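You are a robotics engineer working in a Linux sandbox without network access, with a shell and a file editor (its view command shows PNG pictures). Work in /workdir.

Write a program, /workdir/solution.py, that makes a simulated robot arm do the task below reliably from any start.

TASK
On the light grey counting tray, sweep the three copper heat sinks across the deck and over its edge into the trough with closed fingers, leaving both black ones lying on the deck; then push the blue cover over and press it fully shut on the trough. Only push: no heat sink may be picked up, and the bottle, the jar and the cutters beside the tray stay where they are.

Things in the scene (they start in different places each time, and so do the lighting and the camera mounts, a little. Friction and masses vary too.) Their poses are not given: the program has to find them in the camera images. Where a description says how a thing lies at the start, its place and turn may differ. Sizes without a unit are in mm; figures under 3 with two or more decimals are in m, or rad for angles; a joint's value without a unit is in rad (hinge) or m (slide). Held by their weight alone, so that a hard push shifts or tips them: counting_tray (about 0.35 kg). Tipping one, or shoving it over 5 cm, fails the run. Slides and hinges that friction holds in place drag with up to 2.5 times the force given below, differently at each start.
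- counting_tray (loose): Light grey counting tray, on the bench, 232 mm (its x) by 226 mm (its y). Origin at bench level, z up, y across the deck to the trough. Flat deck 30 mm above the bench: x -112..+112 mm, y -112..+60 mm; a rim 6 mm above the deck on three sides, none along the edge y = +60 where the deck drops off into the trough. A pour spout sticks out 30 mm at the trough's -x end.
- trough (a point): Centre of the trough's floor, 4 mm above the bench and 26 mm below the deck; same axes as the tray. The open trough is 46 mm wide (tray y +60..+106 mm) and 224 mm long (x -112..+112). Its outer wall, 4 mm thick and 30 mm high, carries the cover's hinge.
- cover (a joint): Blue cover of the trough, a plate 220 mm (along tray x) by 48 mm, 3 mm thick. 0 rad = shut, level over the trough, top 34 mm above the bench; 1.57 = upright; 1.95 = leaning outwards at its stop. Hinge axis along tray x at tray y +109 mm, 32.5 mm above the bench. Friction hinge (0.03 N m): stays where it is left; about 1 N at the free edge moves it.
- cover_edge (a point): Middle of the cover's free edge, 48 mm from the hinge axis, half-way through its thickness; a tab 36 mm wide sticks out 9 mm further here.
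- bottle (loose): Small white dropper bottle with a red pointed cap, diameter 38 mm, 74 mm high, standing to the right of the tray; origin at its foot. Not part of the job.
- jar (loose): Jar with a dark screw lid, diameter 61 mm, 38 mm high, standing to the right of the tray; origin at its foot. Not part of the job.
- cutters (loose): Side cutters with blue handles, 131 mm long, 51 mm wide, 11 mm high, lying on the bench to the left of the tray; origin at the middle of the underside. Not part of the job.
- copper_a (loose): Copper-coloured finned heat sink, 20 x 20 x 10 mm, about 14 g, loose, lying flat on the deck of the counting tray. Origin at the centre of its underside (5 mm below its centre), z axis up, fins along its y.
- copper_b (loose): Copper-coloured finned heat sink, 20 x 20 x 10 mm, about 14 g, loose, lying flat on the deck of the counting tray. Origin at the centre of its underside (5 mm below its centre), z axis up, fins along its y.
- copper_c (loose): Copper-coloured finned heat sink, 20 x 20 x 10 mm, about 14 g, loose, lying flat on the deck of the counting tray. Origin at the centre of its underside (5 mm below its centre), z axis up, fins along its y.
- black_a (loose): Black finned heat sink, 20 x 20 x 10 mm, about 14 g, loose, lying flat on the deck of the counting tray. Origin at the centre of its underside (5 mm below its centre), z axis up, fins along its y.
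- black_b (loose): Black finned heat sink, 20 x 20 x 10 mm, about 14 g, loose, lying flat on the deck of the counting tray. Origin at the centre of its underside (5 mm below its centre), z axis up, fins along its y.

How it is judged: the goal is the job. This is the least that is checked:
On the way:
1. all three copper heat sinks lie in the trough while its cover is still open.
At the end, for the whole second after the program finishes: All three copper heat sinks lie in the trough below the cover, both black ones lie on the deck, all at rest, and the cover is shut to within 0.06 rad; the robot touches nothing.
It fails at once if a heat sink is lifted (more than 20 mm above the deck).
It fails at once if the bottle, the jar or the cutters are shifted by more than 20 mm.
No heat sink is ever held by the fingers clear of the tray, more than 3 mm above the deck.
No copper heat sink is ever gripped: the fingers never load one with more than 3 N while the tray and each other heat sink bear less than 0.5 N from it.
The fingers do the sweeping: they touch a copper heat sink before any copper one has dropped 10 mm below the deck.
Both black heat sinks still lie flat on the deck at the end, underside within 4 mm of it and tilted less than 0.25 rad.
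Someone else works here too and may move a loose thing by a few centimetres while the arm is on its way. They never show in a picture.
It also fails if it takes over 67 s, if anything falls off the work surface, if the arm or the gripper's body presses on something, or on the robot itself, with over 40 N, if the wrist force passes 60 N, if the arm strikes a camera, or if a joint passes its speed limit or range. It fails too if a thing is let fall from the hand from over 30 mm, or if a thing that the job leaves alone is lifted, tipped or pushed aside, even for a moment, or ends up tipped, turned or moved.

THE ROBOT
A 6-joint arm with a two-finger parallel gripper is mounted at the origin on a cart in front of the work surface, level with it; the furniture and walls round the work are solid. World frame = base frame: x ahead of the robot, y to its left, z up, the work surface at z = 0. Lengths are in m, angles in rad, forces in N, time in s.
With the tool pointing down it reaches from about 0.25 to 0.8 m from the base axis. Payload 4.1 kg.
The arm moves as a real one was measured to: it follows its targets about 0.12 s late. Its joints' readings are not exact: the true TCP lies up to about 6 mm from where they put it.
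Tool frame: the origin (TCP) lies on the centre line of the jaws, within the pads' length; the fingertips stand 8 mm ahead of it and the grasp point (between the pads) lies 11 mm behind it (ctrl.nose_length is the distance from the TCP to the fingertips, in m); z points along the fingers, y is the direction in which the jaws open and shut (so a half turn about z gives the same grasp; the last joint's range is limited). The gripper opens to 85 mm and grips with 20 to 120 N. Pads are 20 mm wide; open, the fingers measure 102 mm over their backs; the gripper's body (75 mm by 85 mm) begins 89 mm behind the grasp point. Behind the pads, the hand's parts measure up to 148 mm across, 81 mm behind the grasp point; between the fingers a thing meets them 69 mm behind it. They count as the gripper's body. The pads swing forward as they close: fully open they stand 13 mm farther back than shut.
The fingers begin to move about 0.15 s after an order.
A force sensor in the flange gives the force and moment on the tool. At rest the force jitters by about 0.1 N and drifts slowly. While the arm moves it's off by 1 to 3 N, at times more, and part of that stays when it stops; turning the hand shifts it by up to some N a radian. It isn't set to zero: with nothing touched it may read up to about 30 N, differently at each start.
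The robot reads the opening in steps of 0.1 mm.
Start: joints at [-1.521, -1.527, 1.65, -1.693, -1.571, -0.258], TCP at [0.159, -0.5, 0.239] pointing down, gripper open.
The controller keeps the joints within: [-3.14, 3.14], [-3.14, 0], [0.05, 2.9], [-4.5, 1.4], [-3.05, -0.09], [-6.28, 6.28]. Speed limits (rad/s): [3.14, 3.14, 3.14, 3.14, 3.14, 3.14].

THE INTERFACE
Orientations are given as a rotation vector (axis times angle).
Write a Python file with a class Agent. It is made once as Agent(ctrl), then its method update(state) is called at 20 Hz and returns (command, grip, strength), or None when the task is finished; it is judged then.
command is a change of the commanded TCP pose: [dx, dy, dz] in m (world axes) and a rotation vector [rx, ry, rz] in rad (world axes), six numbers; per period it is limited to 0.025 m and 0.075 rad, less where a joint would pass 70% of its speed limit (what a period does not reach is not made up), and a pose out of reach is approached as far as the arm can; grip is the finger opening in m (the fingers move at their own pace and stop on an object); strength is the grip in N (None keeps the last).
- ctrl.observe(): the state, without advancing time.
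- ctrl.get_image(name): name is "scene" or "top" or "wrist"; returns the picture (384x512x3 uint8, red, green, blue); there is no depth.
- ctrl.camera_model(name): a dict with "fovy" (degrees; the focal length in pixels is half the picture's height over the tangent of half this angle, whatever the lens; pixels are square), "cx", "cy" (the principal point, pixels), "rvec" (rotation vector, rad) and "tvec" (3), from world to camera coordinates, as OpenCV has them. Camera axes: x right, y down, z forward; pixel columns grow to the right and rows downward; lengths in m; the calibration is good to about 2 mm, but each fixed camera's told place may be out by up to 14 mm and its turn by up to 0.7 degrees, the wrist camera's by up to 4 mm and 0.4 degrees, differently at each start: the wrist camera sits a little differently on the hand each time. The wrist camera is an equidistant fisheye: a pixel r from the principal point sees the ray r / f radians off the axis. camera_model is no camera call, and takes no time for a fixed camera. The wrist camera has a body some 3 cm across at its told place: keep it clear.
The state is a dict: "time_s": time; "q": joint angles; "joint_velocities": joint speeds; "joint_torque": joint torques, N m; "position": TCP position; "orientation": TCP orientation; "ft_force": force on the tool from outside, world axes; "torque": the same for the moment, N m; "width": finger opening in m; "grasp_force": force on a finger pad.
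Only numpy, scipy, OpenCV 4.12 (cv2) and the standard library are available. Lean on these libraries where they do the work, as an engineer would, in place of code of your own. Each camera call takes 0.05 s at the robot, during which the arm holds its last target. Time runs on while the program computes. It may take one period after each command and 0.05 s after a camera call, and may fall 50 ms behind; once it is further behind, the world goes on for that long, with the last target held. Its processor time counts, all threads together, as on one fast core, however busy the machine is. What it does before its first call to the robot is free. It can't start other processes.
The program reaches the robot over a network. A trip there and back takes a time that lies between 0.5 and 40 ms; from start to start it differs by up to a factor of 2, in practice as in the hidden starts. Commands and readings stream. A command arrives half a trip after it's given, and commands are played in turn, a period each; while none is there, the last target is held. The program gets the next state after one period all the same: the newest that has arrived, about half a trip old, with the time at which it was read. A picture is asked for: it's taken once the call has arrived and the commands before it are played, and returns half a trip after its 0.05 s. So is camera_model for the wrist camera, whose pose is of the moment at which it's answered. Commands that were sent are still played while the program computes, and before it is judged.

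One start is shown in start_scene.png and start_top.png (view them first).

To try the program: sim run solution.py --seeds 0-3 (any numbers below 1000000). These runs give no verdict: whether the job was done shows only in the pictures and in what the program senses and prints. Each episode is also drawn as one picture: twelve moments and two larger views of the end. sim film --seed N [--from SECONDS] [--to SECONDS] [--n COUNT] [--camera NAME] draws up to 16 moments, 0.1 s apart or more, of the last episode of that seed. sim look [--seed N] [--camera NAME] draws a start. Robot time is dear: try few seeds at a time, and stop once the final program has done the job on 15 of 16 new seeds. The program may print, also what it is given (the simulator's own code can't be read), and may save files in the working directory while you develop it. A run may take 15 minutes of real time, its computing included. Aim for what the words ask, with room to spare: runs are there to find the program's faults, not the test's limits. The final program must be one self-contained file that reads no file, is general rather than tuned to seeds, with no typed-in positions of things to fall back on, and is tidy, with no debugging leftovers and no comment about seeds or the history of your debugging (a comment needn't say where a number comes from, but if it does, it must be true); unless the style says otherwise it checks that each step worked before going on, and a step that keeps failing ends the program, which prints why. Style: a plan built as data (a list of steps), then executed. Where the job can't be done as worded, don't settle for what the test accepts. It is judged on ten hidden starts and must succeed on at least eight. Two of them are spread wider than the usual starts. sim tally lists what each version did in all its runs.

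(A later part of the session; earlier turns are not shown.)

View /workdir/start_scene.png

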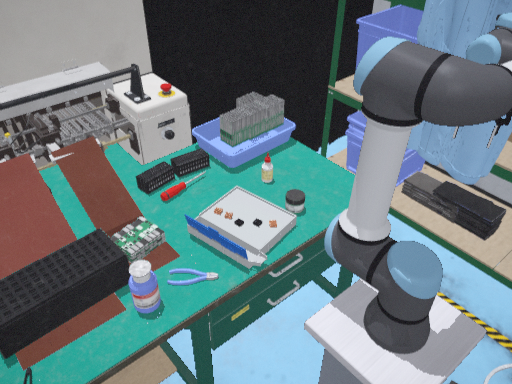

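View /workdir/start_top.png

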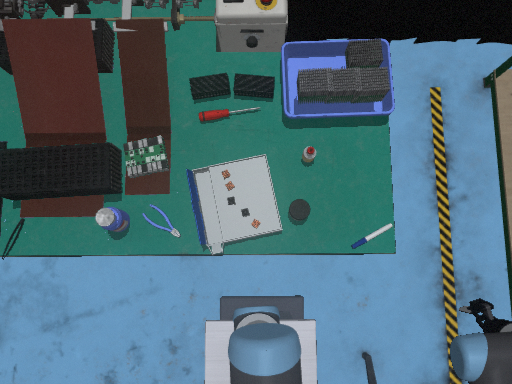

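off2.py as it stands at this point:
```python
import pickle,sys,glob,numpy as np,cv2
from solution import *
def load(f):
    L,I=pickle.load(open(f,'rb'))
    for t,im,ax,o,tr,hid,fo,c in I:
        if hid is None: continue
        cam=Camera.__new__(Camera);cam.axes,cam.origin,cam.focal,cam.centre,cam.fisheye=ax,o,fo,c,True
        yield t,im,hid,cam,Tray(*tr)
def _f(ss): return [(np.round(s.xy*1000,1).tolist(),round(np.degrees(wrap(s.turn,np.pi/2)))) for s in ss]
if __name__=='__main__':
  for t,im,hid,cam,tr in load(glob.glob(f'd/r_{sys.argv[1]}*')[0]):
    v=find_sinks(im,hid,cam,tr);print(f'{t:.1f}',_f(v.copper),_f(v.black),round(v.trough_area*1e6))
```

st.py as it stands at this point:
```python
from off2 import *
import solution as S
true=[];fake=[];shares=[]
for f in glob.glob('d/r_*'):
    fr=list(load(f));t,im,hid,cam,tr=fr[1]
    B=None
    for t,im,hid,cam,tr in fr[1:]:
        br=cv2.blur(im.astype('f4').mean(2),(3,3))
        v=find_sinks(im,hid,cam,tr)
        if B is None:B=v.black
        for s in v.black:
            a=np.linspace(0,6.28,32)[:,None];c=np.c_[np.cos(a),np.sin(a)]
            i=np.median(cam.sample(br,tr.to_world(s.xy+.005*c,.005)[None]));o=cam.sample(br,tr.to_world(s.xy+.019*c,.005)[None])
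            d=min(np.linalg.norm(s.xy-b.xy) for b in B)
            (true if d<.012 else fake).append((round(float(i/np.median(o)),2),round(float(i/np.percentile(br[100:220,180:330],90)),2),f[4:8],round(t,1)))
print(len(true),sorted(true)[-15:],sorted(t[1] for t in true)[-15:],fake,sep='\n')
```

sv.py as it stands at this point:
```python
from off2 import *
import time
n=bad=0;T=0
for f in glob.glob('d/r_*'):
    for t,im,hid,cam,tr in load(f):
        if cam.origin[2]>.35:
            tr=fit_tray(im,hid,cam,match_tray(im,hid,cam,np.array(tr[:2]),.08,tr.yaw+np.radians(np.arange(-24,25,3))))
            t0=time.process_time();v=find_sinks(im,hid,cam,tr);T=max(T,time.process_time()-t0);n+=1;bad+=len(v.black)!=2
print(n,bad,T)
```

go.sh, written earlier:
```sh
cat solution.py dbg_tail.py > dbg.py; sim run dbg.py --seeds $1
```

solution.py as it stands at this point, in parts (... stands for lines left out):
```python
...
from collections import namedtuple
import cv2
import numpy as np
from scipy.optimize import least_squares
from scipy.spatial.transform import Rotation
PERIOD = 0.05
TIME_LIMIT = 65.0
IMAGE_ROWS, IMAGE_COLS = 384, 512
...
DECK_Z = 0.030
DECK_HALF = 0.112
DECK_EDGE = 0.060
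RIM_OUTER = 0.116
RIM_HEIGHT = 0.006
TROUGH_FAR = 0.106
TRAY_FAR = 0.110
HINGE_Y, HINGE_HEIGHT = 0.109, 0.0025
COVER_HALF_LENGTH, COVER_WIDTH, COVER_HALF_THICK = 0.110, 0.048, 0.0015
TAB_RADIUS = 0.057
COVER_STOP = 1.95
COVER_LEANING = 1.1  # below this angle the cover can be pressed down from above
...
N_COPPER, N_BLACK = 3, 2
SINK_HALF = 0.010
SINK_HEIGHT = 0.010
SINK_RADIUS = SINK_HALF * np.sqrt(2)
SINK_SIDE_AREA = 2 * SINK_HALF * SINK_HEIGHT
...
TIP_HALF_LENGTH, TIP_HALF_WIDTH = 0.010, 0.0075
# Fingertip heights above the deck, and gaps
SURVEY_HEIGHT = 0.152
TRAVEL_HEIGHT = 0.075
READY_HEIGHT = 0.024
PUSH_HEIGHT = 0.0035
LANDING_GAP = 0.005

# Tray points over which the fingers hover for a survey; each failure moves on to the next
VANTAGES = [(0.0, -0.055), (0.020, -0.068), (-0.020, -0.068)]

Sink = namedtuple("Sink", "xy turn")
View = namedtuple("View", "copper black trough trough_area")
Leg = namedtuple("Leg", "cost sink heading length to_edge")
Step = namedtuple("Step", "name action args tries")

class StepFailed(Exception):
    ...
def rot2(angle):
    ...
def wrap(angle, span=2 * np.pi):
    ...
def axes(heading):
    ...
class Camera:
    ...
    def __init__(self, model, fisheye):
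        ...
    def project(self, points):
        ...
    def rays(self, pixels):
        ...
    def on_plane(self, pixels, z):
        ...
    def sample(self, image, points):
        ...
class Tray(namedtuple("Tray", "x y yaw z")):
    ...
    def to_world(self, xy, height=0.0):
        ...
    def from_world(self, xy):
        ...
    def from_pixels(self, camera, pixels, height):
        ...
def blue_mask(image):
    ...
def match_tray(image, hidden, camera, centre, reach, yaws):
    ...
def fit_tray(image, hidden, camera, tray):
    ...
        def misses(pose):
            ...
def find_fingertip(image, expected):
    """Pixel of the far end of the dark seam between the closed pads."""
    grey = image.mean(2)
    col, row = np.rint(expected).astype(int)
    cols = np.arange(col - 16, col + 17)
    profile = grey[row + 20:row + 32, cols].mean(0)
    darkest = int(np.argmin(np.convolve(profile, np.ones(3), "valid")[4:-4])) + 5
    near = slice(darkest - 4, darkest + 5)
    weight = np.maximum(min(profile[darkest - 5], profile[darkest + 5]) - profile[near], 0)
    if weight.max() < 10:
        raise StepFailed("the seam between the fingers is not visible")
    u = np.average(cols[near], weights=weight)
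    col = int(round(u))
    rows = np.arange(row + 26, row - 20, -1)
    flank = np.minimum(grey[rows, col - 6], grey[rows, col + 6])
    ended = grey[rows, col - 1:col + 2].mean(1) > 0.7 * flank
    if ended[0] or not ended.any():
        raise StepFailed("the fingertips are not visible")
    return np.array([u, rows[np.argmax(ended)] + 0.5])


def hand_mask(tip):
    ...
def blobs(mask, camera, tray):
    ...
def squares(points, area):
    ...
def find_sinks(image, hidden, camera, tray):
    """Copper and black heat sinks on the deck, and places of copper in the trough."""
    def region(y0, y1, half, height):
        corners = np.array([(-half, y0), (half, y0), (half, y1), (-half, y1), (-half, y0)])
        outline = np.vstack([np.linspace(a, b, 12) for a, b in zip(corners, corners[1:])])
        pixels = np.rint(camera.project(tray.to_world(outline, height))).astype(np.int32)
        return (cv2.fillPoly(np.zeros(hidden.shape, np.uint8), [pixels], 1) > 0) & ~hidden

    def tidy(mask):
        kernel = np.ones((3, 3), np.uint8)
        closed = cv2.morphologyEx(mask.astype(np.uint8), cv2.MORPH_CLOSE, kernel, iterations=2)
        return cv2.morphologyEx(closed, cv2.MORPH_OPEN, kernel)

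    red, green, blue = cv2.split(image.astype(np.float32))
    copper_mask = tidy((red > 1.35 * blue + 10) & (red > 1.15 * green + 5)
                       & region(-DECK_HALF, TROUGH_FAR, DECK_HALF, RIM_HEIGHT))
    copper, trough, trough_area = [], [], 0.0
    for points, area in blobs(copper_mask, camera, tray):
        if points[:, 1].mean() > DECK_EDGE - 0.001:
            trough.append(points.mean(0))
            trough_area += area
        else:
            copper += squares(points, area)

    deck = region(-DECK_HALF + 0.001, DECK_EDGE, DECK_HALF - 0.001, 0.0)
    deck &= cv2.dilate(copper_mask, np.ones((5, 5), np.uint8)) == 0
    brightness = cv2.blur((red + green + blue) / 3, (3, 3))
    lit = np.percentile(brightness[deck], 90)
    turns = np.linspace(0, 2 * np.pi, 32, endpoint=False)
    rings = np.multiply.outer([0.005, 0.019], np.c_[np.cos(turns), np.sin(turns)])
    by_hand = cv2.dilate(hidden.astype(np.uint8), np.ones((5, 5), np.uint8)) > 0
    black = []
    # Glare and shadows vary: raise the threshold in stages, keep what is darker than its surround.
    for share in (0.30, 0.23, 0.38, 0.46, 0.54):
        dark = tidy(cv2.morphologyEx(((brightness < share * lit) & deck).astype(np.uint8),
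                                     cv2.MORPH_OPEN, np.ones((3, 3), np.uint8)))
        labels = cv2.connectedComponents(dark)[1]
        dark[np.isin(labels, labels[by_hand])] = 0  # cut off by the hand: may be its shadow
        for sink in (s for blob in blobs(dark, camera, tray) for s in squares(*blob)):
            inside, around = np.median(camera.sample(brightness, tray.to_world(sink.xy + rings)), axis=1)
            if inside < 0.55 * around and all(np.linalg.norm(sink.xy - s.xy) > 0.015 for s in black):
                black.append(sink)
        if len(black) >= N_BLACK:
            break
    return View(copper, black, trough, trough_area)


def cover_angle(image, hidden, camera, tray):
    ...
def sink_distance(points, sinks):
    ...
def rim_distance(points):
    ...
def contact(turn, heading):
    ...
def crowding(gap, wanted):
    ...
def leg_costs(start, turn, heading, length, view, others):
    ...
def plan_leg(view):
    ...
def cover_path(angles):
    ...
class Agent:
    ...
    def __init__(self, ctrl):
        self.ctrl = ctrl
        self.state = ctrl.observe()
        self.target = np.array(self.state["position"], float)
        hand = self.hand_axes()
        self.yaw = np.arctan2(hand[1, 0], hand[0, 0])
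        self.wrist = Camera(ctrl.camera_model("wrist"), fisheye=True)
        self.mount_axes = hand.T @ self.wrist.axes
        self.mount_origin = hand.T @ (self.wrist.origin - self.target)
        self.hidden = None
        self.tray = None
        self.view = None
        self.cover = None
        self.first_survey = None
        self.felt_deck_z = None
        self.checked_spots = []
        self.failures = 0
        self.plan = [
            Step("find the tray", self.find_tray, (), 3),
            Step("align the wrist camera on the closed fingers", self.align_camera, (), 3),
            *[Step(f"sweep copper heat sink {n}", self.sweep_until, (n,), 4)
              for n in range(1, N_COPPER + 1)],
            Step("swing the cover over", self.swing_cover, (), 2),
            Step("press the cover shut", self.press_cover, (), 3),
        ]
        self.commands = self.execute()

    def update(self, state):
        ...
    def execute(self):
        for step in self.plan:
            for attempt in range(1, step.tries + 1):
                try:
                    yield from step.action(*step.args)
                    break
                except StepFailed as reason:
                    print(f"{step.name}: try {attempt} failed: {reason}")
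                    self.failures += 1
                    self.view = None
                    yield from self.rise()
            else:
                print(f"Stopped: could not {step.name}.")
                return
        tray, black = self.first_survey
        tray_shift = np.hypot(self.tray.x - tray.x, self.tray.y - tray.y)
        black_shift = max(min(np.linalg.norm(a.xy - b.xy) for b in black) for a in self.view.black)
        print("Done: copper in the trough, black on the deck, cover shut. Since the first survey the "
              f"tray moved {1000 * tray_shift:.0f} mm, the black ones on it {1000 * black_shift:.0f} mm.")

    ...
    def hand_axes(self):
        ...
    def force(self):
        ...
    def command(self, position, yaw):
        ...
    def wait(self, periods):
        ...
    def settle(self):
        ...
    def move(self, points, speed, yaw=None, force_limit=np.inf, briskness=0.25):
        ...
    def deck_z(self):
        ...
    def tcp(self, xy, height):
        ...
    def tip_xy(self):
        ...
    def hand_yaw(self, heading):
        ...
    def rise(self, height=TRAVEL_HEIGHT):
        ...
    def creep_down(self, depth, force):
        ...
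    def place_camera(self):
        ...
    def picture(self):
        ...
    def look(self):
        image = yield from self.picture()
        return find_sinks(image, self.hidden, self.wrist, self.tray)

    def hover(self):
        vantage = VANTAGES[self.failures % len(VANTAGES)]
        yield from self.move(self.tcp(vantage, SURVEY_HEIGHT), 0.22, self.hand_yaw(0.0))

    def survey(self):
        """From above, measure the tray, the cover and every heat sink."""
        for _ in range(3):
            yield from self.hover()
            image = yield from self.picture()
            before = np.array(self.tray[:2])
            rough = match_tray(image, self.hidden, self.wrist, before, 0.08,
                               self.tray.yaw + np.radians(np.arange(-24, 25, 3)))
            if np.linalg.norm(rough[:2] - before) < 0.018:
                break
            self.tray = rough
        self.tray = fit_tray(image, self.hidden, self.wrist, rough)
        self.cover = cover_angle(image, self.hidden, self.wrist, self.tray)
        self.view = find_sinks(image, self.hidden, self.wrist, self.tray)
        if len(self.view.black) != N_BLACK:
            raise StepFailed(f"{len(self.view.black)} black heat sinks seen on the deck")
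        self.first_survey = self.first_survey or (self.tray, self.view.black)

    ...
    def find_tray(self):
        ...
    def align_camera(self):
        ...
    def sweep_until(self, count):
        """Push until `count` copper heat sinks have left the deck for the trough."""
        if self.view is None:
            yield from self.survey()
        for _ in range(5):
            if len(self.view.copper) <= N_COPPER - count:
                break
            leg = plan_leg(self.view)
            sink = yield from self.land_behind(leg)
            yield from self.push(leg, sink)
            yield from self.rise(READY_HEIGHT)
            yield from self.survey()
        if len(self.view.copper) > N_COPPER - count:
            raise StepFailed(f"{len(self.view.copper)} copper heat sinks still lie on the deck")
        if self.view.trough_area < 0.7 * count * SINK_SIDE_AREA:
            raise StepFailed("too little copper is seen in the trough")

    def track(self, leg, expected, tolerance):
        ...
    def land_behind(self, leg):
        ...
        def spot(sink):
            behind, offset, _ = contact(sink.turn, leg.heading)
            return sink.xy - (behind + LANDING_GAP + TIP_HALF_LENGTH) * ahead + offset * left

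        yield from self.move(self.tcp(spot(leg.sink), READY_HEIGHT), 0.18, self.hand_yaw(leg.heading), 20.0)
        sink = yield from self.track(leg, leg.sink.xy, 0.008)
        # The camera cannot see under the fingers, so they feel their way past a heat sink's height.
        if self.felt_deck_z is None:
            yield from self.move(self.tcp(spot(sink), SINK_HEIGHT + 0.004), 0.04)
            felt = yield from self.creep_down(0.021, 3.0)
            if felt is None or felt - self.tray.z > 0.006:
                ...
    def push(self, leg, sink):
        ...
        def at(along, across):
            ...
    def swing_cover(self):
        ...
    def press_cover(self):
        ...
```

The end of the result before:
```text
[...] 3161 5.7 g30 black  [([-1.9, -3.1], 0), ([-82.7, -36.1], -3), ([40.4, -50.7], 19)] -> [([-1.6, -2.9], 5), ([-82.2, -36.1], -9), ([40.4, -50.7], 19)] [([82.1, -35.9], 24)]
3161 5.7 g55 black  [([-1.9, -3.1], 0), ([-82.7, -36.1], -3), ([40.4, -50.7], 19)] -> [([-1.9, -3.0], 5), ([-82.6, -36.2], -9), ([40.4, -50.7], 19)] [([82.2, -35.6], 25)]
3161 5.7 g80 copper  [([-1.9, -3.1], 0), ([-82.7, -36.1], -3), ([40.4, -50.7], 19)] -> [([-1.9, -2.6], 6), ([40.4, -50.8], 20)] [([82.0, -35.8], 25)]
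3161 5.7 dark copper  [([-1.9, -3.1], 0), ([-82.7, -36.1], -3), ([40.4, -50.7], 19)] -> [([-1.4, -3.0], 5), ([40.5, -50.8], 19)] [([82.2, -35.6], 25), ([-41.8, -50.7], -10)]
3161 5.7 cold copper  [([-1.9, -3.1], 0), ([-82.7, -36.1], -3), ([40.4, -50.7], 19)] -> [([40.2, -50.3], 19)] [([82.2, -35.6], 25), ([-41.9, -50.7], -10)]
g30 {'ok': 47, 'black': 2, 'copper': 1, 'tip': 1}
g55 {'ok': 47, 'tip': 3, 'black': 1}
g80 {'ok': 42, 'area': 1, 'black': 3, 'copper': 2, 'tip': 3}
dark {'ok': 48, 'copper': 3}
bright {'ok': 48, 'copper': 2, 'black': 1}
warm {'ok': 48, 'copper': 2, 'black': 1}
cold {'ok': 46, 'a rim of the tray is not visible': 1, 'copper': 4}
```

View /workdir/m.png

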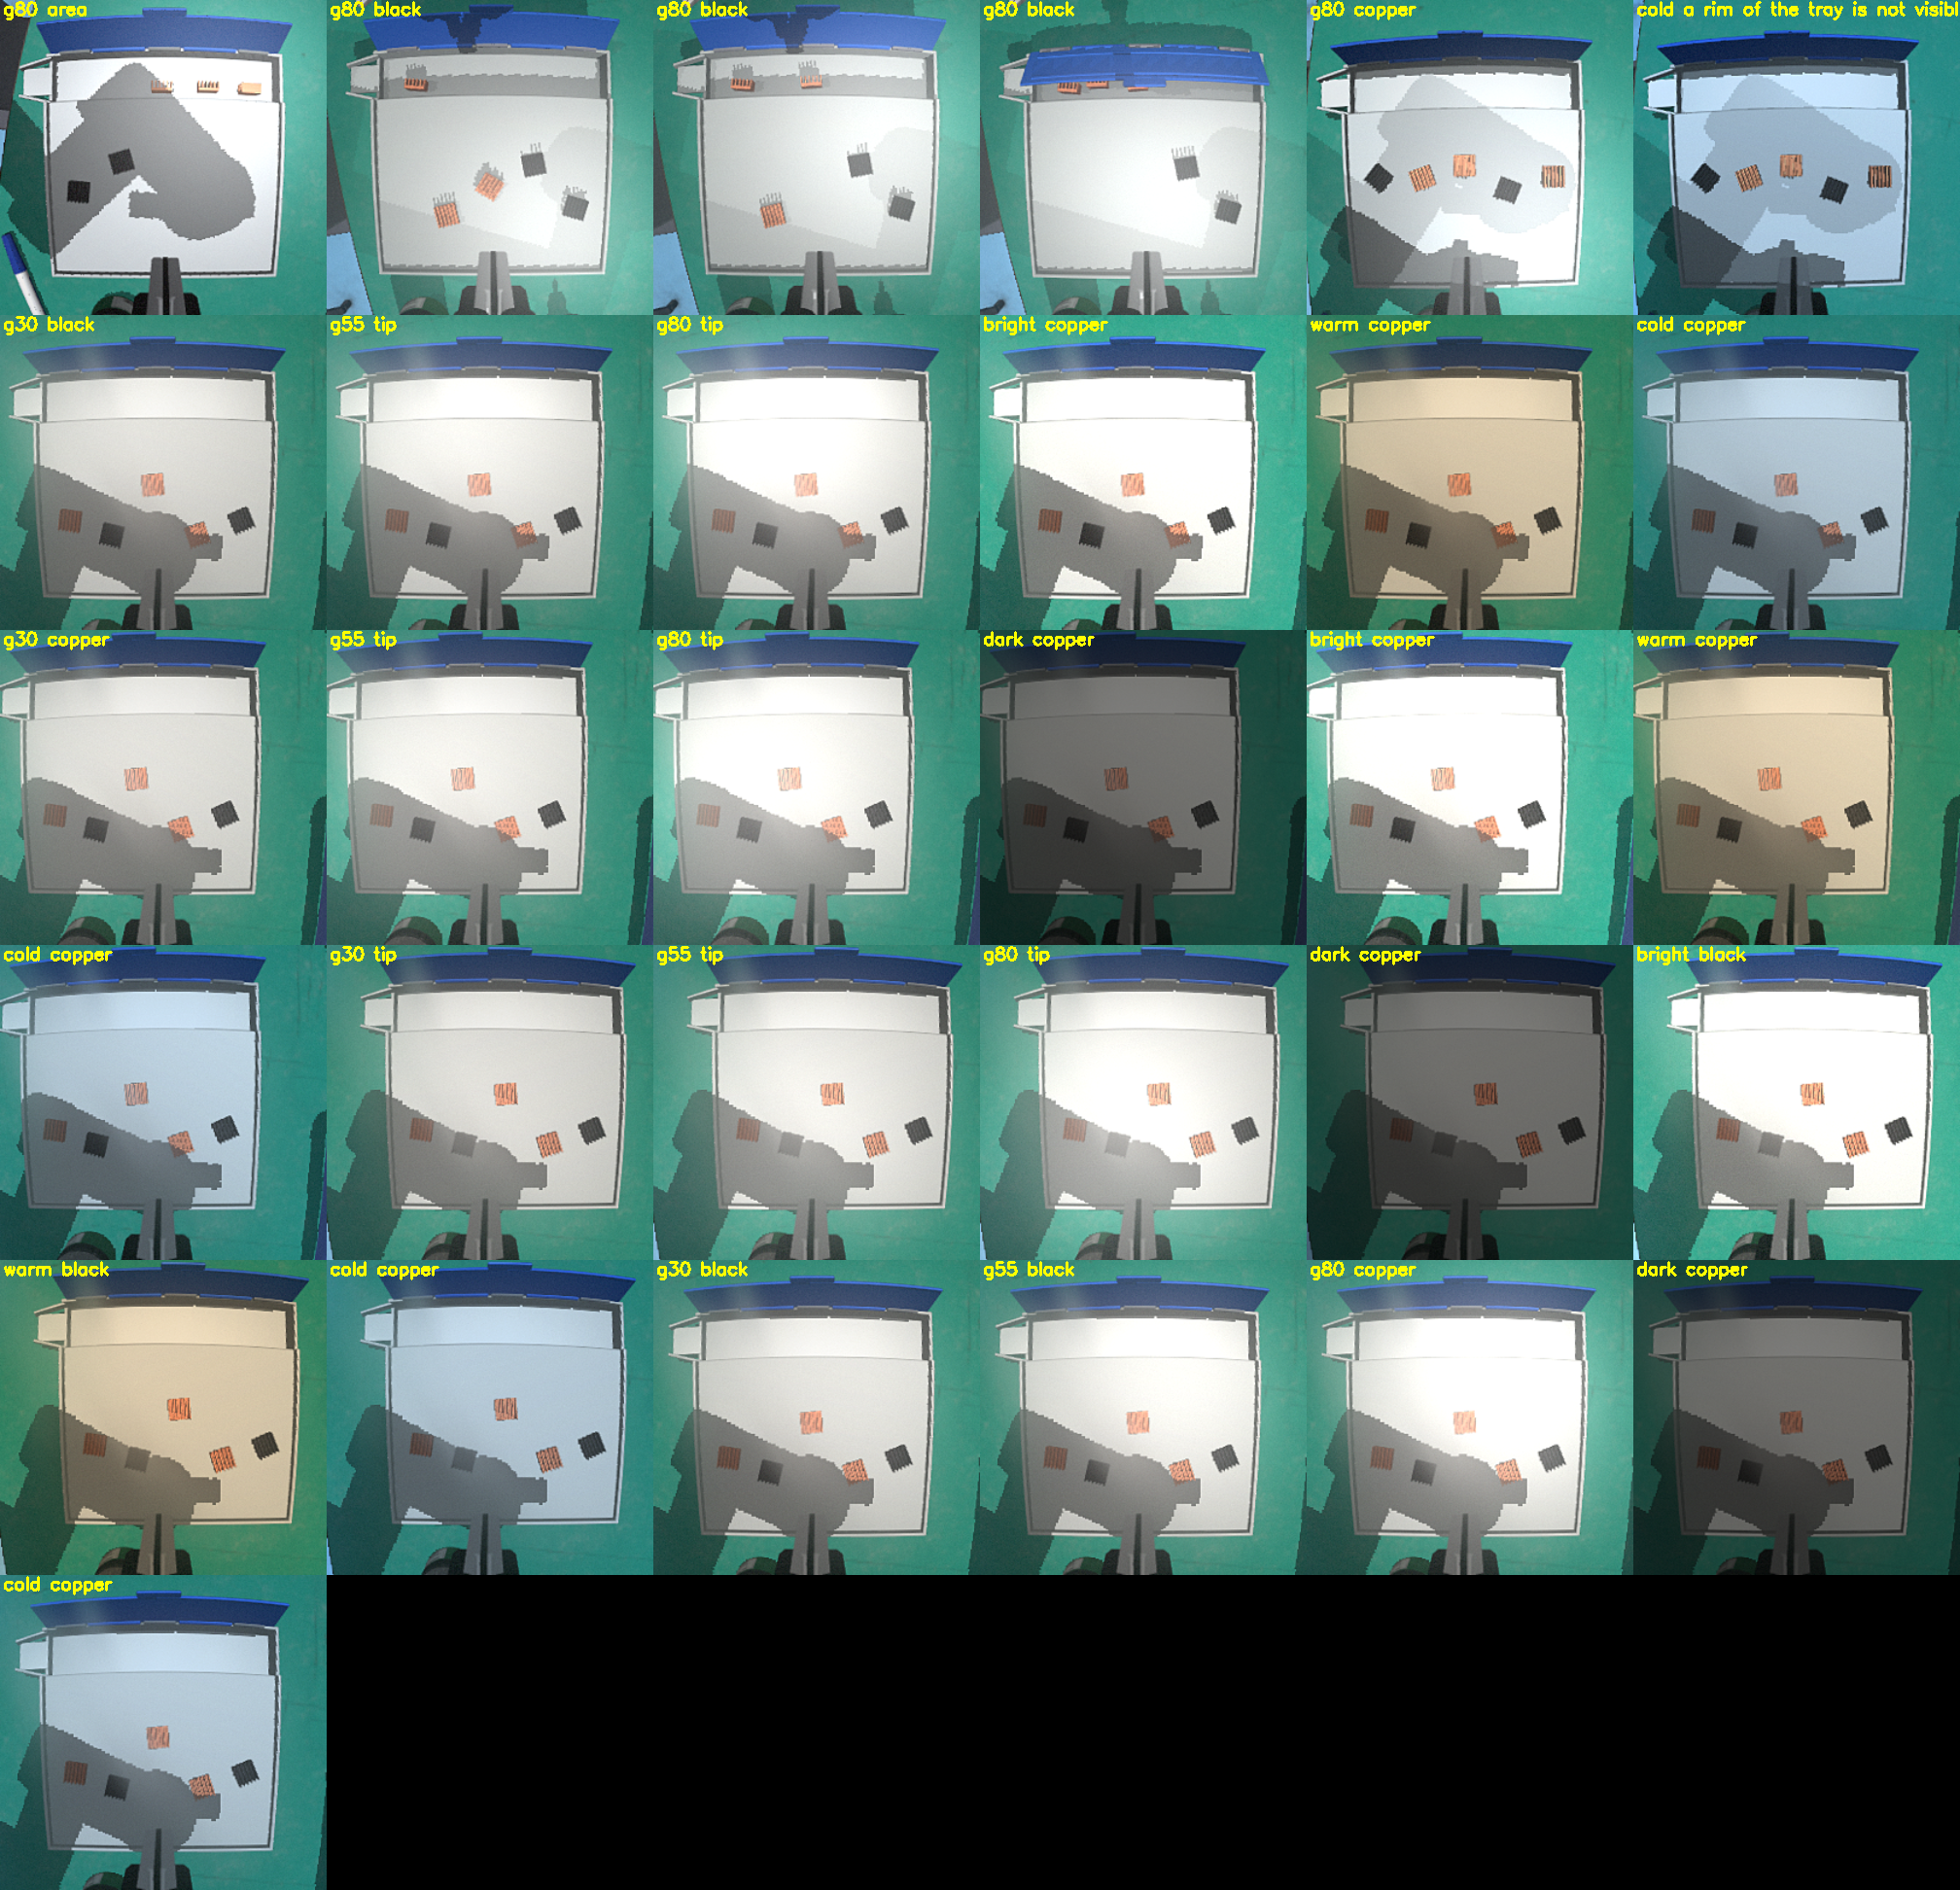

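```bash
cd /workdir; python3 - <<'E'
s=open('solution.py').read()
def rep(a,b):
    global s
    assert s.count(a)==1,a
    s=s.replace(a,b)
rep("""    red, green, blue = cv2.split(image.astype(np.float32))
    copper_mask = tidy((red > 1.35 * blue + 10) & (red > 1.15 * green + 5)
""","""    # Balance white on the deck; differences between channels then survive haze and glare.
    deck = region(-DECK_HALF + 0.001, DECK_EDGE, DECK_HALF - 0.001, 0.0)
    tint = np.median(image[deck], axis=0)
    red, green, blue = cv2.split(cv2.blur(image * (tint.mean() / tint).astype(np.float32), (3, 3)))
    copper_mask = tidy((red > 1.06 * green + 7) & (red > 1.09 * blue + 9)
""")
rep("""    deck = region(-DECK_HALF + 0.001, DECK_EDGE, DECK_HALF - 0.001, 0.0)
    deck &=""","    deck &=")
rep("brightness = cv2.blur((red + green + blue) / 3, (3, 3))","brightness = (red + green + blue) / 3")
rep("for share in (0.30, 0.23, 0.38, 0.46, 0.54):","for share in (0.30, 0.23, 0.38, 0.46, 0.34, 0.42, 0.26, 0.50, 0.55, 0.60):")
rep("raise the threshold in stages, keep what is darker than its surround","try several thresholds, keep squares darker than their surround")
rep("""            if inside < 0.55 * around and all(np.linalg.norm(sink.xy - s.xy) > 0.015 for s in black):
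                black.append(sink)
        if len(black) >= N_BLACK:
            break
""","""            if inside < 0.75 * around and all(np.linalg.norm(sink.xy - s.xy) > 0.015 for _, s in black):
                black.append((inside / around, sink))
        if len(black) >= N_BLACK:
            break
    black = [sink for _, sink in sorted(black, key=lambda entry: entry[0])[:N_BLACK]]
""")
rep("""    flank = np.minimum(grey[rows, col - 6], grey[rows, col + 6])
    ended = grey[rows, col - 1:col + 2].mean(1) > 0.7 * flank
""","""    left, seam, right = (grey[rows, c - 1:c + 2].mean(1) for c in (col - 6, col, col + 6))
    contrast = np.minimum(left, right) - seam
    ended = contrast < 0.25 * np.median(contrast[:12])
""")
rep("""; each failure moves on to the next
VANTAGES = [(0.0, -0.055), (0.020, -0.068), (-0.020, -0.068)]""","""; a poor view moves on to the next
VANTAGES = [(0.0, -0.055), (0.030, -0.065), (-0.030, -0.065)]""")
rep("        self.failures = 0\n","        self.vantage = 0\n        self.copper_left = N_COPPER\n")
rep("self.failures += 1","self.vantage += 1")
rep("self.failures % len","self.vantage % len")
rep('''    def survey(self):
        """From above,''','''    def measure(self):
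        """From above,''')
rep("""        if len(self.view.black) != N_BLACK:
            raise""","""
    def survey(self):
        \"\"\"Measure, from other vantages too if a heat sink is missing from the picture.\"\"\"
        for _ in VANTAGES:
            yield from self.measure()
            if len(self.view.black) == N_BLACK and len(self.view.copper) >= self.copper_left:
                break
            self.vantage += 1
        if len(self.view.black) != N_BLACK:
            raise""")
rep("        self.first_survey = self.first_survey or","        self.copper_left = len(self.view.copper)\n        self.first_survey = self.first_survey or")
rep("""            yield from self.push(leg, sink)
""","""            yield from self.push(leg, sink)
            if leg.to_edge:
                self.copper_left -= 1
""")
rep("""        if len(self.view.copper) > N_COPPER - count:""","""        if self.copper_left > N_COPPER - count:""")
rep("""if len(self.view.copper) <= N_COPPER - count:""","""if self.copper_left <= N_COPPER - count:""")
rep('{len(self.view.copper)} copper heat sinks still','{self.copper_left} copper heat sinks still')
open('solution.py','w').write(s)
E
python3 aug.py | cut -c1-200; python3 off2.py 3161; python3 off2.py 2718|head -8; python3 st.py | tail -1; python3 sv.py
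```

```text
2325 19.1 g80 area  [([85.1, -3.4], -29)] -> [([84.8, -3.3], -29)] [([-82.5, -28.9], -3), ([-40.3, -0.7], 15)]
2357 30.3 g80 area  [] -> [] [([80.9, -47.3], -16), ([39.0, -6.2], 11)]
2357 30.3 dark area  [] -> [] [([80.9, -47.1], -15), ([38.8, -6.1], 10)]
2357 34.8 g80 area  [] -> [] [([80.9, -47.0], -16), ([39.0, -5.8], 10)]
2357 34.8 dark area  [] -> [] [([80.8, -47.2], -14), ([39.1, -5.9], 12)]
2718 3.7 cold a rim of the tray is not visible  [([0.9, 5.5], -1), ([-38.8, -5.5], 17), ([86.1, -5.2], 1)] -> [([0.9, 5.6], -1), ([-38.8, -5.5], 17), ([86.1, -5.2], 1)] [([-80.3, -4.2], -43), ([41.5, 
3161 4.2 g30 copper  [([-1.6, -2.2], 0), ([-81.3, -36.1], -9), ([40.5, -50.6], 21)] -> [([-1.6, -2.7], -1), ([40.5, -50.6], 22)] [([82.0, -36.1], 25), ([-41.3, -50.9], -14)]
3161 4.2 g55 copper  [([-1.6, -2.2], 0), ([-81.3, -36.1], -9), ([40.5, -50.6], 21)] -> [([-1.7, -2.9], 4), ([40.3, -50.5], 21)] [([82.2, -36.0], 23), ([-41.3, -50.9], -16)]
3161 4.2 g80 copper  [([-1.6, -2.2], 0), ([-81.3, -36.1], -9), ([40.5, -50.6], 21)] -> [([-1.7, -2.7], 0), ([40.3, -50.5], 21)] [([82.2, -36.0], 23), ([-41.4, -50.9], -14)]
3161 4.2 dark copper  [([-1.6, -2.2], 0), ([-81.3, -36.1], -9), ([40.5, -50.6], 21)] -> [([-2.2, -2.7], 0), ([40.3, -50.4], 19)] [([82.0, -35.9], 23), ([-41.4, -50.7], -14)]
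3161 5.0 g30 black  [([-1.9, -3.1], 0), ([-82.2, -36.1], -9), ([40.5, -50.5], 19)] -> [([-1.4, -3.1], 0), ([-82.1, -36.2], -8), ([40.6, -50.4], 18)] [([82.3, -36.2], 25)]
3161 5.0 g55 black  [([-1.9, -3.1], 0), ([-82.2, -36.1], -9), ([40.5, -50.5], 19)] -> [([-1.4, -3.1], 0), ([-82.1, -36.1], -11), ([40.6, -50.3], 19)] [([82.2, -36.2], 25)]
3161 5.0 g80 black  [([-1.9, -3.1], 0), ([-82.2, -36.1], -9), ([40.5, -50.5], 19)] -> [([-1.6, -2.9], 6), ([-82.2, -36.3], -10), ([40.7, -50.5], 19)] [([82.4, -36.0], 23)]
3161 5.0 dark black  [([-1.9, -3.1], 0), ([-82.2, -36.1], -9), ([40.5, -50.5], 19)] -> [([-1.3, -3.2], 0), ([-81.7, -36.4], -12), ([40.7, -50.3], 19)] [([82.1, -36.1], 24)]
3161 5.0 bright black  [([-1.9, -3.1], 0), ([-82.2, -36.1], -9), ([40.5, -50.5], 19)] -> [([-1.8, -2.8], 6), ([-82.3, -36.0], -9), ([40.5, -50.3], 19)] [([82.2, -36.2], 25)]
3161 5.0 warm black  [([-1.9, -3.1], 0), ([-82.2, -36.1], -9), ([40.5, -50.5], 19)] -> [([-2.0, -3.1], 0), ([-82.2, -36.1], -9), ([40.5, -50.5], 19)] [([82.1, -36.0], 23)]
3161 5.0 cold black  [([-1.9, -3.1], 0), ([-82.2, -36.1], -9), ([40.5, -50.5], 19)] -> [([-1.9, -3.1], 0), ([-82.1, -36.2], -9), ([40.5, -50.5], 19)] [([82.3, -36.0], 23)]
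g30 {'ok': 49, 'copper': 1, 'black': 1}
g55 {'ok': 49, 'copper': 1, 'black': 1}
g80 {'ok': 46, 'area': 3, 'copper': 1, 'black': 1}
dark {'ok': 47, 'area': 2, 'copper': 1, 'black': 1}
bright {'ok': 50, 'black': 1}
warm {'ok': 50, 'black': 1}
cold {'ok': 49, 'a rim of the tray is not visible': 1, 'black': 1}
3.6 [([-6.6, -9.7], 6), ([-87.7, -43.5], -9), ([36.5, -57.5], 19)] [([78.7, -43.1], 25), ([-46.7, -58.3], -14)] 0
4.2 [([-1.9, -2.0], 0), ([-81.6, -36.0], -9), ([40.3, -50.5], 21)] [([81.9, -35.8], 23), ([-41.8, -50.8], -14)] 0
5.0 [([-1.8, -3.3], 0), ([-82.0, -36.5], -9), ([40.7, -50.7], 19)] [([82.4, -36.2], 23)] 0
5.7 [([-1.8, -2.7], 5), ([-81.9, -35.9], -9), ([40.3, -50.5], 17)] [([82.2, -35.7], 24), ([-42.0, -50.5], -11)] 0
3.7 [([-3.5, -4.5], 0), ([-43.4, -16.2], 18), ([82.4, -14.0], 2)] [([-85.2, -15.5], -42), ([37.7, -27.7], -20)] 0
4.7 [([2.4, 5.3], 0), ([-37.7, -5.6], 18), ([87.7, -5.2], 0)] [([42.9, -17.7], -21), ([-80.5, -4.4], -42)] 0
8.2 [([2.5, 5.5], 0), ([-37.7, -5.7], 18), ([87.9, -5.2], 0)] [([43.2, -18.6], -21), ([-80.6, -4.5], -43)] 0
9.4 [([2.8, 39.9], 0), ([-37.8, -0.0], 2), ([88.2, -5.7], 2)] [([-79.6, -4.6], -42)] 0
10.9 [([0.7, 40.1], -1), ([-39.1, -5.6], 19), ([86.0, -5.0], 1)] [([-80.8, -4.0], -42), ([41.1, -18.1], -21)] 0
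12.1 [([2.4, 40.1], 0), ([-37.2, -5.7], 19), ([88.1, -5.5], 1)] [([-79.6, -4.3], -41)] 0
13.8 [([2.7, 40.1], 1), ([-37.3, -5.1], 17), ([88.3, -5.5], 2)] [([-79.5, -4.3], -42)] 0
15.4 [([1.1, 40.0], 0), ([-38.6, -5.0], 18), ([86.2, -4.8], 2)] [([-80.8, -4.0], -43), ([41.4, -18.0], -21)] 0
[(0.17, 0.16, '2329', 12.6), (0.12, 0.11, '2329', 13.6), (0.17, 0.16, '2329', 19.9), (0.15, 0.12, '2329', 21.0), (0.18, 0.11, '2329', 22.8), (0.16, 0.09, '2329', 23.5), (0.12, 0.06, '2329', 24.8), (0.17, 0.16, '2329', 28.6), (0.17, 0.16, '2329', 33.1), (0.17, 0.16, '2329', 38.5)]
51 1 0.07664901099999977
```

```bash
cd /workdir; sh go.sh 2000,2003 | grep -v -e leg | cut -c1-200
```

```text
seed 2000: ran (40.33 s)
  peaks (forces smoothed over 0.04 s; joint_speed as a share of its limit): {'wrist_N': 12.07, 'joint_speed': 0.26}
  printed:
    id 3348_2556860
      top [556. -54.   0.  30.]
      3.6 tray [ 5.519e+02 -6.480e+01  5.000e-01  3.460e+01] cover 1.80 C [([-2.0, -2.4], 0), ([-81.9, -36.0], -9), ([40.5, -49.8], 19)] B [([82.1, -35.8], 25), ([-41.5, -50.4], -14)] T []
         4.6 look [([-1.8, -2.4], 5)] rel ahead 25.0 left -0.1 skew 5 nb 2
       8.3 touch z 34.1 now 34.1 cam z 34.6
         8.6 look [([-1.8, -2.9], 5)] rel ahead 25.4 left -0.0 skew 5 nb 1
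         9.7 look [([-0.9, 32.9], -1)] rel ahead 20.7 left -1.5 skew -1 nb 0
      12.4 tray [551.8 -64.7   0.   34.6] cover 1.80 C [([-81.8, -36.1], -8), ([40.2, -50.3], 20)] B [([82.2, -35.6], 24), ([-41.8, -51.0], -13)] T [[2.0, 69.0]]
         13.5 look [([-81.1, -36.3], -10)] rel ahead 26.1 left -0.7 skew -10 nb 2
         15.3 look [([-81.2, -36.3], -10)] rel ahead 26.5 left 0.1 skew -10 nb 2
         16.4 look [([-82.4, -1.4], 0)] rel ahead 19.9 left 2.4 skew -0 nb 1
         17.7 look [([-81.1, 33.6], 0)] rel ahead 19.9 left -0.1 skew 0 nb 1
      20.5 tray [ 5.519e+02 -6.470e+01 -2.000e-01  3.460e+01] cover 1.80 C [([40.4, -50.4], 19)] B [([82.1, -35.7], 25), ([-41.6, -51.1], -16)] T [[2.0, 69.0], [-79.0, 69.0]]
         21.5 look [([39.8, -50.2], 20)] rel ahead 27.9 left 1.9 skew 20 nb 2
         23.3 look [([39.9, -50.5], 20)] rel ahead 27.5 left 1.4 skew 20 nb 2
         24.0 look [([42.3, -36.6], -1)] rel ahead 19.9 left -3.4 skew -1 nb 2
         25.3 look [([40.1, -1.6], 0)] rel ahead 20.0 left -0.1 skew 0 nb 0
         26.3 look [([39.9, 33.7], 2)] rel ahead 20.3 left -0.1 skew 2 nb 0
      29.0 tray [551.9 -64.7  -0.6  34.6] cover 1.80 C [] B [([82.1, -35.7], 24), ([-41.8, -51.0], -13)] T [[2.0, 69.0], [36.0, 70.0], [-79.0, 69.0]]
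      33.5 tray [ 5.518e+02 -6.460e+01  1.000e-01  3.460e+01] cover 0.65 C [] B [([82.1, -35.6], 25), ([-41.8, -51.0], -14)] T [[37.0, 68.0], [1.0, 66.0]]
       37.5 touch z 38.0 now 37.9 cam z 34.6
      39.0 tray [551.8 -64.6   0.8  34.6] cover 0.05 C [] B [([82.1, -35.6], 25), ([-41.8, -51.0], -14)] T []
    Done: copper in the trough, black on the deck, cover shut. Since the first survey the tray moved 0 mm, the black ones on it 1 mm.
seed 2003: ran (38.86 s, 0.05 s of it while the program computed)
  peaks (forces smoothed over 0.04 s; joint_speed as a share of its limit): {'wrist_N': 12.19, 'joint_speed': 0.25}
  printed:
    id 3347_2556958
      top [529.  16. 279.  30.]
      4.0 tray [541.9   6.4 246.8  30. ] cover 1.75 C [([86.1, 1.2], 3), ([38.5, -25.2], 21), ([-0.8, -41.4], -7)] B [([-42.8, -4.6], -44), ([-79.8, -45.2], 36)] T []
         5.1 look [([85.5, 1.2], 0)] rel ahead 25.6 left 0.6 skew 0 nb 2
       7.8 touch z 34.7 now 34.7 cam z 30.0
         8.1 look [([85.5, 0.9], 0)] rel ahead 24.8 left -0.0 skew 0 nb 2
         9.2 look [([86.1, 34.5], 0)] rel ahead 18.6 left -0.6 skew 0 nb 2
      11.9 tray [541.8   6.5 246.6  30.1] cover 1.70 C [([38.2, -25.2], 21), ([-0.9, -41.3], -5)] B [([-42.9, -4.7], -42), ([-79.8, -45.1], 35)] T [[78.0, 69.0]]
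         12.9 look [([-0.1, -41.3], -5)] rel ahead 25.9 left -0.8 skew -5 nb 2
         14.6 look [([0.1, -41.2], -6)] rel ahead 25.9 left -0.2 skew -6 nb 2
         15.8 look [([-0.8, -8.0], 0)] rel ahead 18.3 left 1.3 skew 0 nb 2
         16.8 look [([0.1, 25.3], 0)] rel ahead 18.2 left 1.3 skew 0 nb 1
      19.6 tray [541.8   6.5 245.9  29.9] cover 1.70 C [([38.3, -25.4], 20)] B [([-42.8, -4.7], -42), ([-79.8, -45.2], 35)] T [[-3.0, 72.0], [78.0, 69.0]]
         20.6 look [([38.7, -25.2], 21)] rel ahead 28.0 left 1.0 skew 21 nb 2
         22.3 look [([38.8, -25.2], 21)] rel ahead 27.9 left 1.6 skew 21 nb 2
         23.1 look [([41.5, -13.1], 0)] rel ahead 18.1 left -3.5 skew 0 nb 2
         24.4 look [([39.0, 20.4], 0)] rel ahead 18.5 left -0.2 skew 0 nb 1
      27.3 tray [541.7   6.6 246.4  30. ] cover 1.70 C [] B [([-42.8, -4.9], -43), ([-79.8, -45.3], 36)] T [[-3.0, 72.0], [78.0, 69.0], [35.0, 67.0]]
      31.8 tray [541.4   6.1 250.8  30. ] cover 0.65 C [] B [([-42.8, -4.6], -42), ([-79.9, -45.1], 35)] T [[36.0, 67.0], [78.0, 67.0]]
       36.0 touch z 37.8 now 37.7 cam z 30.0
      37.5 tray [541.5   6.1 249.3  30. ] cover 0.10 C [] B [([-42.3, -4.8], 44), ([-79.9, -45.2], 35)] T []
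    Done: copper in the trough, black on the deck, cover shut. Since the first survey the tray moved 1 mm, the black ones on it 1 mm.
seed 2000 drawn, picture: /workdir/pics/film_73_2000.png
seed 2003 drawn, picture: /workdir/pics/film_73_2003.png
2 run
```

```bash
cd /workdir; sed -i 's/felt - self.tray.z > 0.006/felt - self.tray.z > 0.008/; s/self.creep_down(0.021, 3.0)/self.creep_down(0.023, 3.0)/' solution.py; md5sum solution.py; sim run solution.py --seeds 3000-3015 | tee final.txt | grep -v -e printed -e drawn | sed 's/(forces.*limit)//' | cut -c1-170; python3 - <<'E'
import re,cv2,numpy as np
fs=re.findall(r'picture: (\S+)',open('/workdir/final.txt').read())
w=[cv2.imread(f)[745:975,170:430] for f in fs]
t=[cv2.resize(cv2.imread(f)[790:1020,720:1080],(260,166),interpolation=cv2.INTER_AREA) for f in fs]
cv2.imwrite('/workdir/m2.png',np.vstack([np.hstack(x[i:i+8]) for i in range(0,16,8) for x in (w,t)]))
E
```

View /workdir/m2.png

```text
674caddaa617578bb781cc536f332029  solution.py
seed 3000: ran (41.62 s, 0.06 s of it while the program computed)
  peaks : {'wrist_N': 9.4, 'joint_speed': 0.24}
    Done: copper in the trough, black on the deck, cover shut. Since the first survey the tray moved 1 mm, the black ones on it 0 mm.
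seed 3001: ran (39.71 s, 0.07 s of it while the program computed)
  peaks : {'wrist_N': 10.0, 'joint_speed': 0.28}
    Done: copper in the trough, black on the deck, cover shut. Since the first survey the tray moved 0 mm, the black ones on it 0 mm.
seed 3002: ran (40.36 s, 0.06 s of it while the program computed)
  peaks : {'wrist_N': 10.18, 'joint_speed': 0.24}
    Done: copper in the trough, black on the deck, cover shut. Since the first survey the tray moved 0 mm, the black ones on it 1 mm.
seed 3003: ran (37.5 s, 0.06 s of it while the program computed)
  peaks : {'wrist_N': 11.43, 'joint_speed': 0.26}
    Done: copper in the trough, black on the deck, cover shut. Since the first survey the tray moved 0 mm, the black ones on it 0 mm.
seed 3004: ran (40.57 s)
  peaks : {'wrist_N': 10.12, 'joint_speed': 0.24}
    Done: copper in the trough, black on the deck, cover shut. Since the first survey the tray moved 0 mm, the black ones on it 0 mm.
seed 3005: ran (38.61 s, 0.05 s of it while the program computed)
  peaks : {'wrist_N': 11.15, 'joint_speed': 0.23}
    Done: copper in the trough, black on the deck, cover shut. Since the first survey the tray moved 0 mm, the black ones on it 0 mm.
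seed 3006: ran (39.31 s)
  peaks : {'wrist_N': 11.46, 'joint_speed': 0.25}
    Done: copper in the trough, black on the deck, cover shut. Since the first survey the tray moved 1 mm, the black ones on it 0 mm.
seed 3007: ran (40.34 s)
  peaks : {'wrist_N': 11.06, 'joint_speed': 0.24}
    Done: copper in the trough, black on the deck, cover shut. Since the first survey the tray moved 0 mm, the black ones on it 0 mm.
seed 3008: ran (40.83 s)
  peaks : {'wrist_N': 12.21, 'joint_speed': 0.27}
    Done: copper in the trough, black on the deck, cover shut. Since the first survey the tray moved 0 mm, the black ones on it 0 mm.
seed 3009: ran (38.68 s, 0.05 s of it while the program computed)
  peaks : {'wrist_N': 8.51, 'joint_speed': 0.24}
    Done: copper in the trough, black on the deck, cover shut. Since the first survey the tray moved 4 mm, the black ones on it 1 mm.
seed 3010: ran (38.1 s, 0.05 s of it while the program computed)
  peaks : {'wrist_N': 10.96, 'joint_speed': 0.26}
    Done: copper in the trough, black on the deck, cover shut. Since the first survey the tray moved 0 mm, the black ones on it 0 mm.
seed 3011: ran (41.76 s, 0.06 s of it while the program computed)
  peaks : {'wrist_N': 10.55, 'joint_speed': 0.27}
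    Done: copper in the trough, black on the deck, cover shut. Since the first survey the tray moved 0 mm, the black ones on it 1 mm.
seed 3012: ran (37.4 s)
  peaks : {'wrist_N': 11.21, 'joint_speed': 0.24}
    Done: copper in the trough, black on the deck, cover shut. Since the first survey the tray moved 1 mm, the black ones on it 0 mm.
seed 3013: ran (39.89 s, 0.05 s of it while the program computed)
  peaks : {'wrist_N': 10.49, 'joint_speed': 0.25}
    Done: copper in the trough, black on the deck, cover shut. Since the first survey the tray moved 3 mm, the black ones on it 0 mm.
seed 3014: ran (41.48 s)
  peaks : {'wrist_N': 12.03, 'joint_speed': 0.24}
    Done: copper in the trough, black on the deck, cover shut. Since the first survey the tray moved 0 mm, the black ones on it 0 mm.
seed 3015: ran (41.38 s, 0.07 s of it while the program computed)
  peaks : {'wrist_N': 12.2, 'joint_speed': 0.26}
    Done: copper in the trough, black on the deck, cover shut. Since the first survey the tray moved 1 mm, the black ones on it 0 mm.
16 run
```

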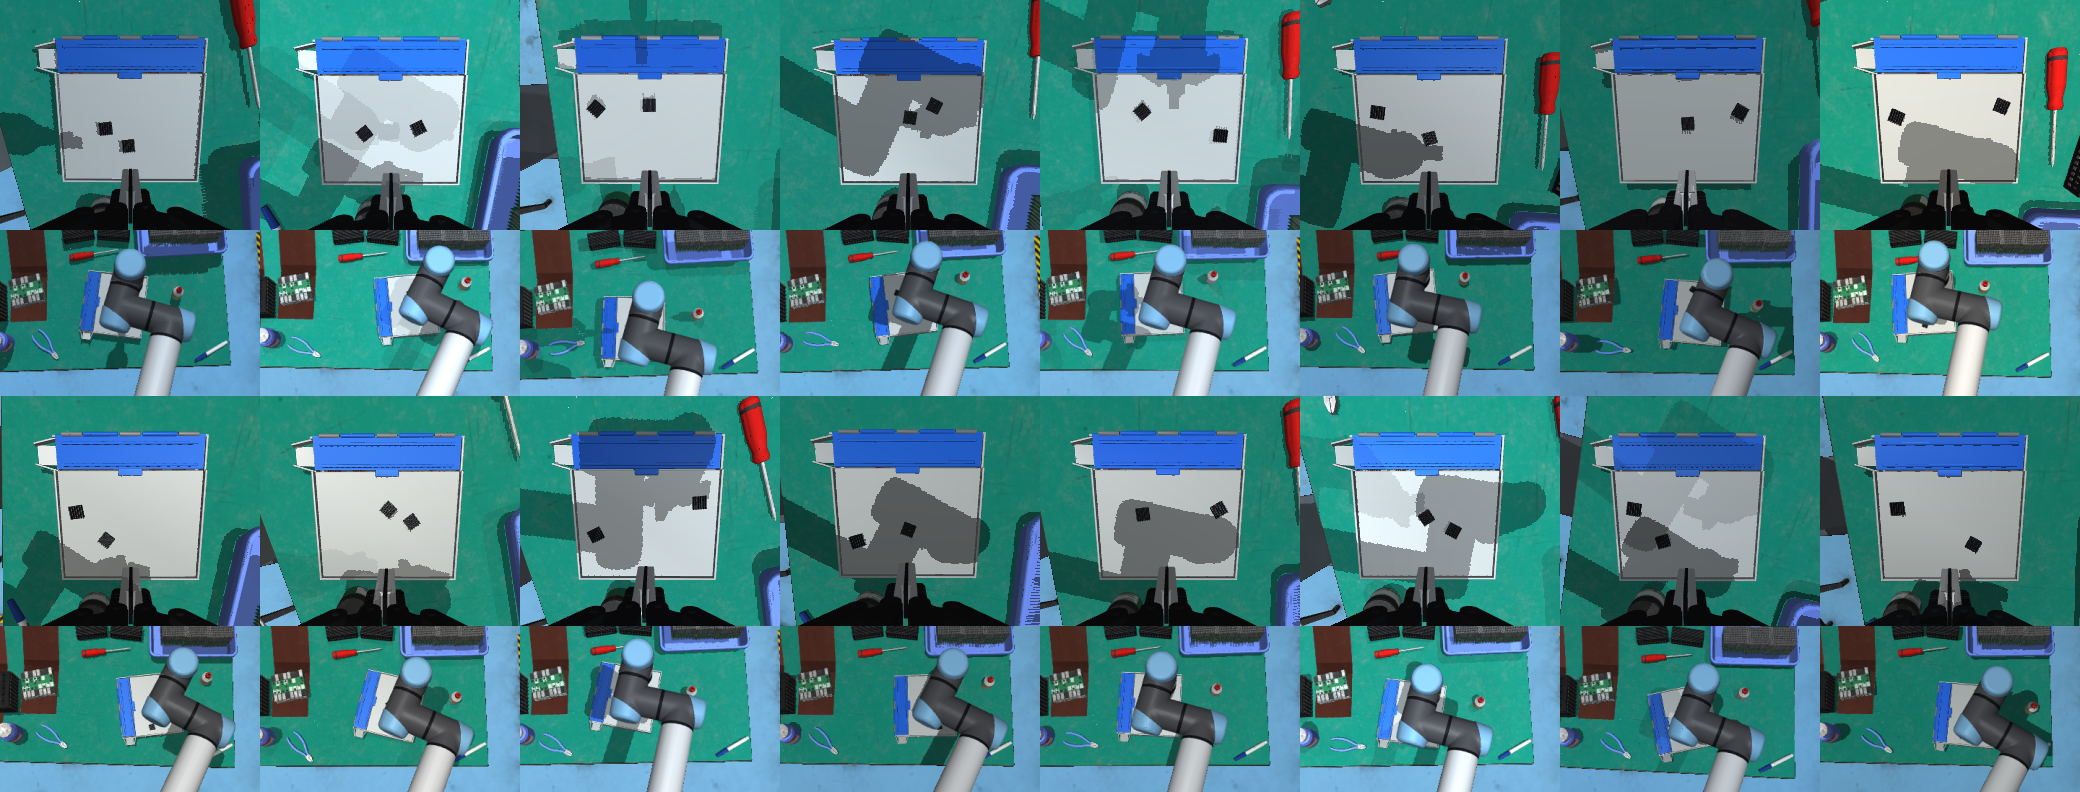

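```bash
cd /workdir; sim tally | tail -25; grep -n -i -E "seed|debug|open\(|pickle" solution.py; rm -rf d __pycache__ dbg*.py e.py exp_tail.py hard_tail.py p0.py p1.py off*.py m.py m*.png fl.py sh.py st.py sv.py tp.py pl.py aug.py cv.py go.sh o.txt looks.txt final.txt; md5sum solution.py; ls
```

```text
versions 1-1: 2 runs
version 2, p1.py: 3 runs, on seeds 0,2,6; peak wrist force 1 N, highest fall 0 mm, largest shift of a thing to be left alone 0 mm
version 3, dbg.py: 2 runs, on seeds 0-1; peak wrist force 23 N, highest fall 7 mm, largest shift of a thing to be left alone 6 mm
version 4, e.py: 2 runs, on seeds 0-1; peak wrist force 15 N, highest fall 0 mm, largest shift of a thing to be left alone 2 mm
version 5, e.py: 4 runs, on seeds 0-3; peak wrist force 3 N, highest fall 0 mm, largest shift of a thing to be left alone 0 mm
version 6, dbg.py: 12 runs, on seeds 0-11; peak wrist force 13 N, highest fall 8 mm, largest shift of a thing to be left alone 0 mm
version 7, e.py: 2 runs, on seeds 3,9; peak wrist force 11 N, highest fall 5 mm, largest shift of a thing to be left alone 0 mm
version 8, dbg.py: 8 runs, on seeds 501,510,519,526,528-529,1003,1009; peak wrist force 13 N, highest fall 7 mm, largest shift of a thing to be left alone 0 mm
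version 9, solution.py: 16 runs, on seeds 1000-1015; peak wrist force 14 N, highest fall 7 mm, largest shift of a thing to be left alone 0 mm
version 10, solution.py: 19 runs, on seeds 1003,1009,1015,2000-2015; peak wrist force 14 N, highest fall 7 mm, largest shift of a thing to be left alone 0 mm
version 11, dbg.py: 1 runs, on seeds 2000; peak wrist force 1 N, highest fall 0 mm, largest shift of a thing to be left alone 0 mm
version 12, dbg.py: 2 runs, on seeds 2000,2003; peak wrist force 12 N, highest fall 6 mm, largest shift of a thing to be left alone 0 mm
version 13, solution.py as it stands: 16 runs, on seeds 3000-3015; peak wrist force 12 N, highest fall 8 mm, largest shift of a thing to be left alone 0 mm
674caddaa617578bb781cc536f332029  solution.py
pics
solution.py
start_scene.png
start_top.png
```

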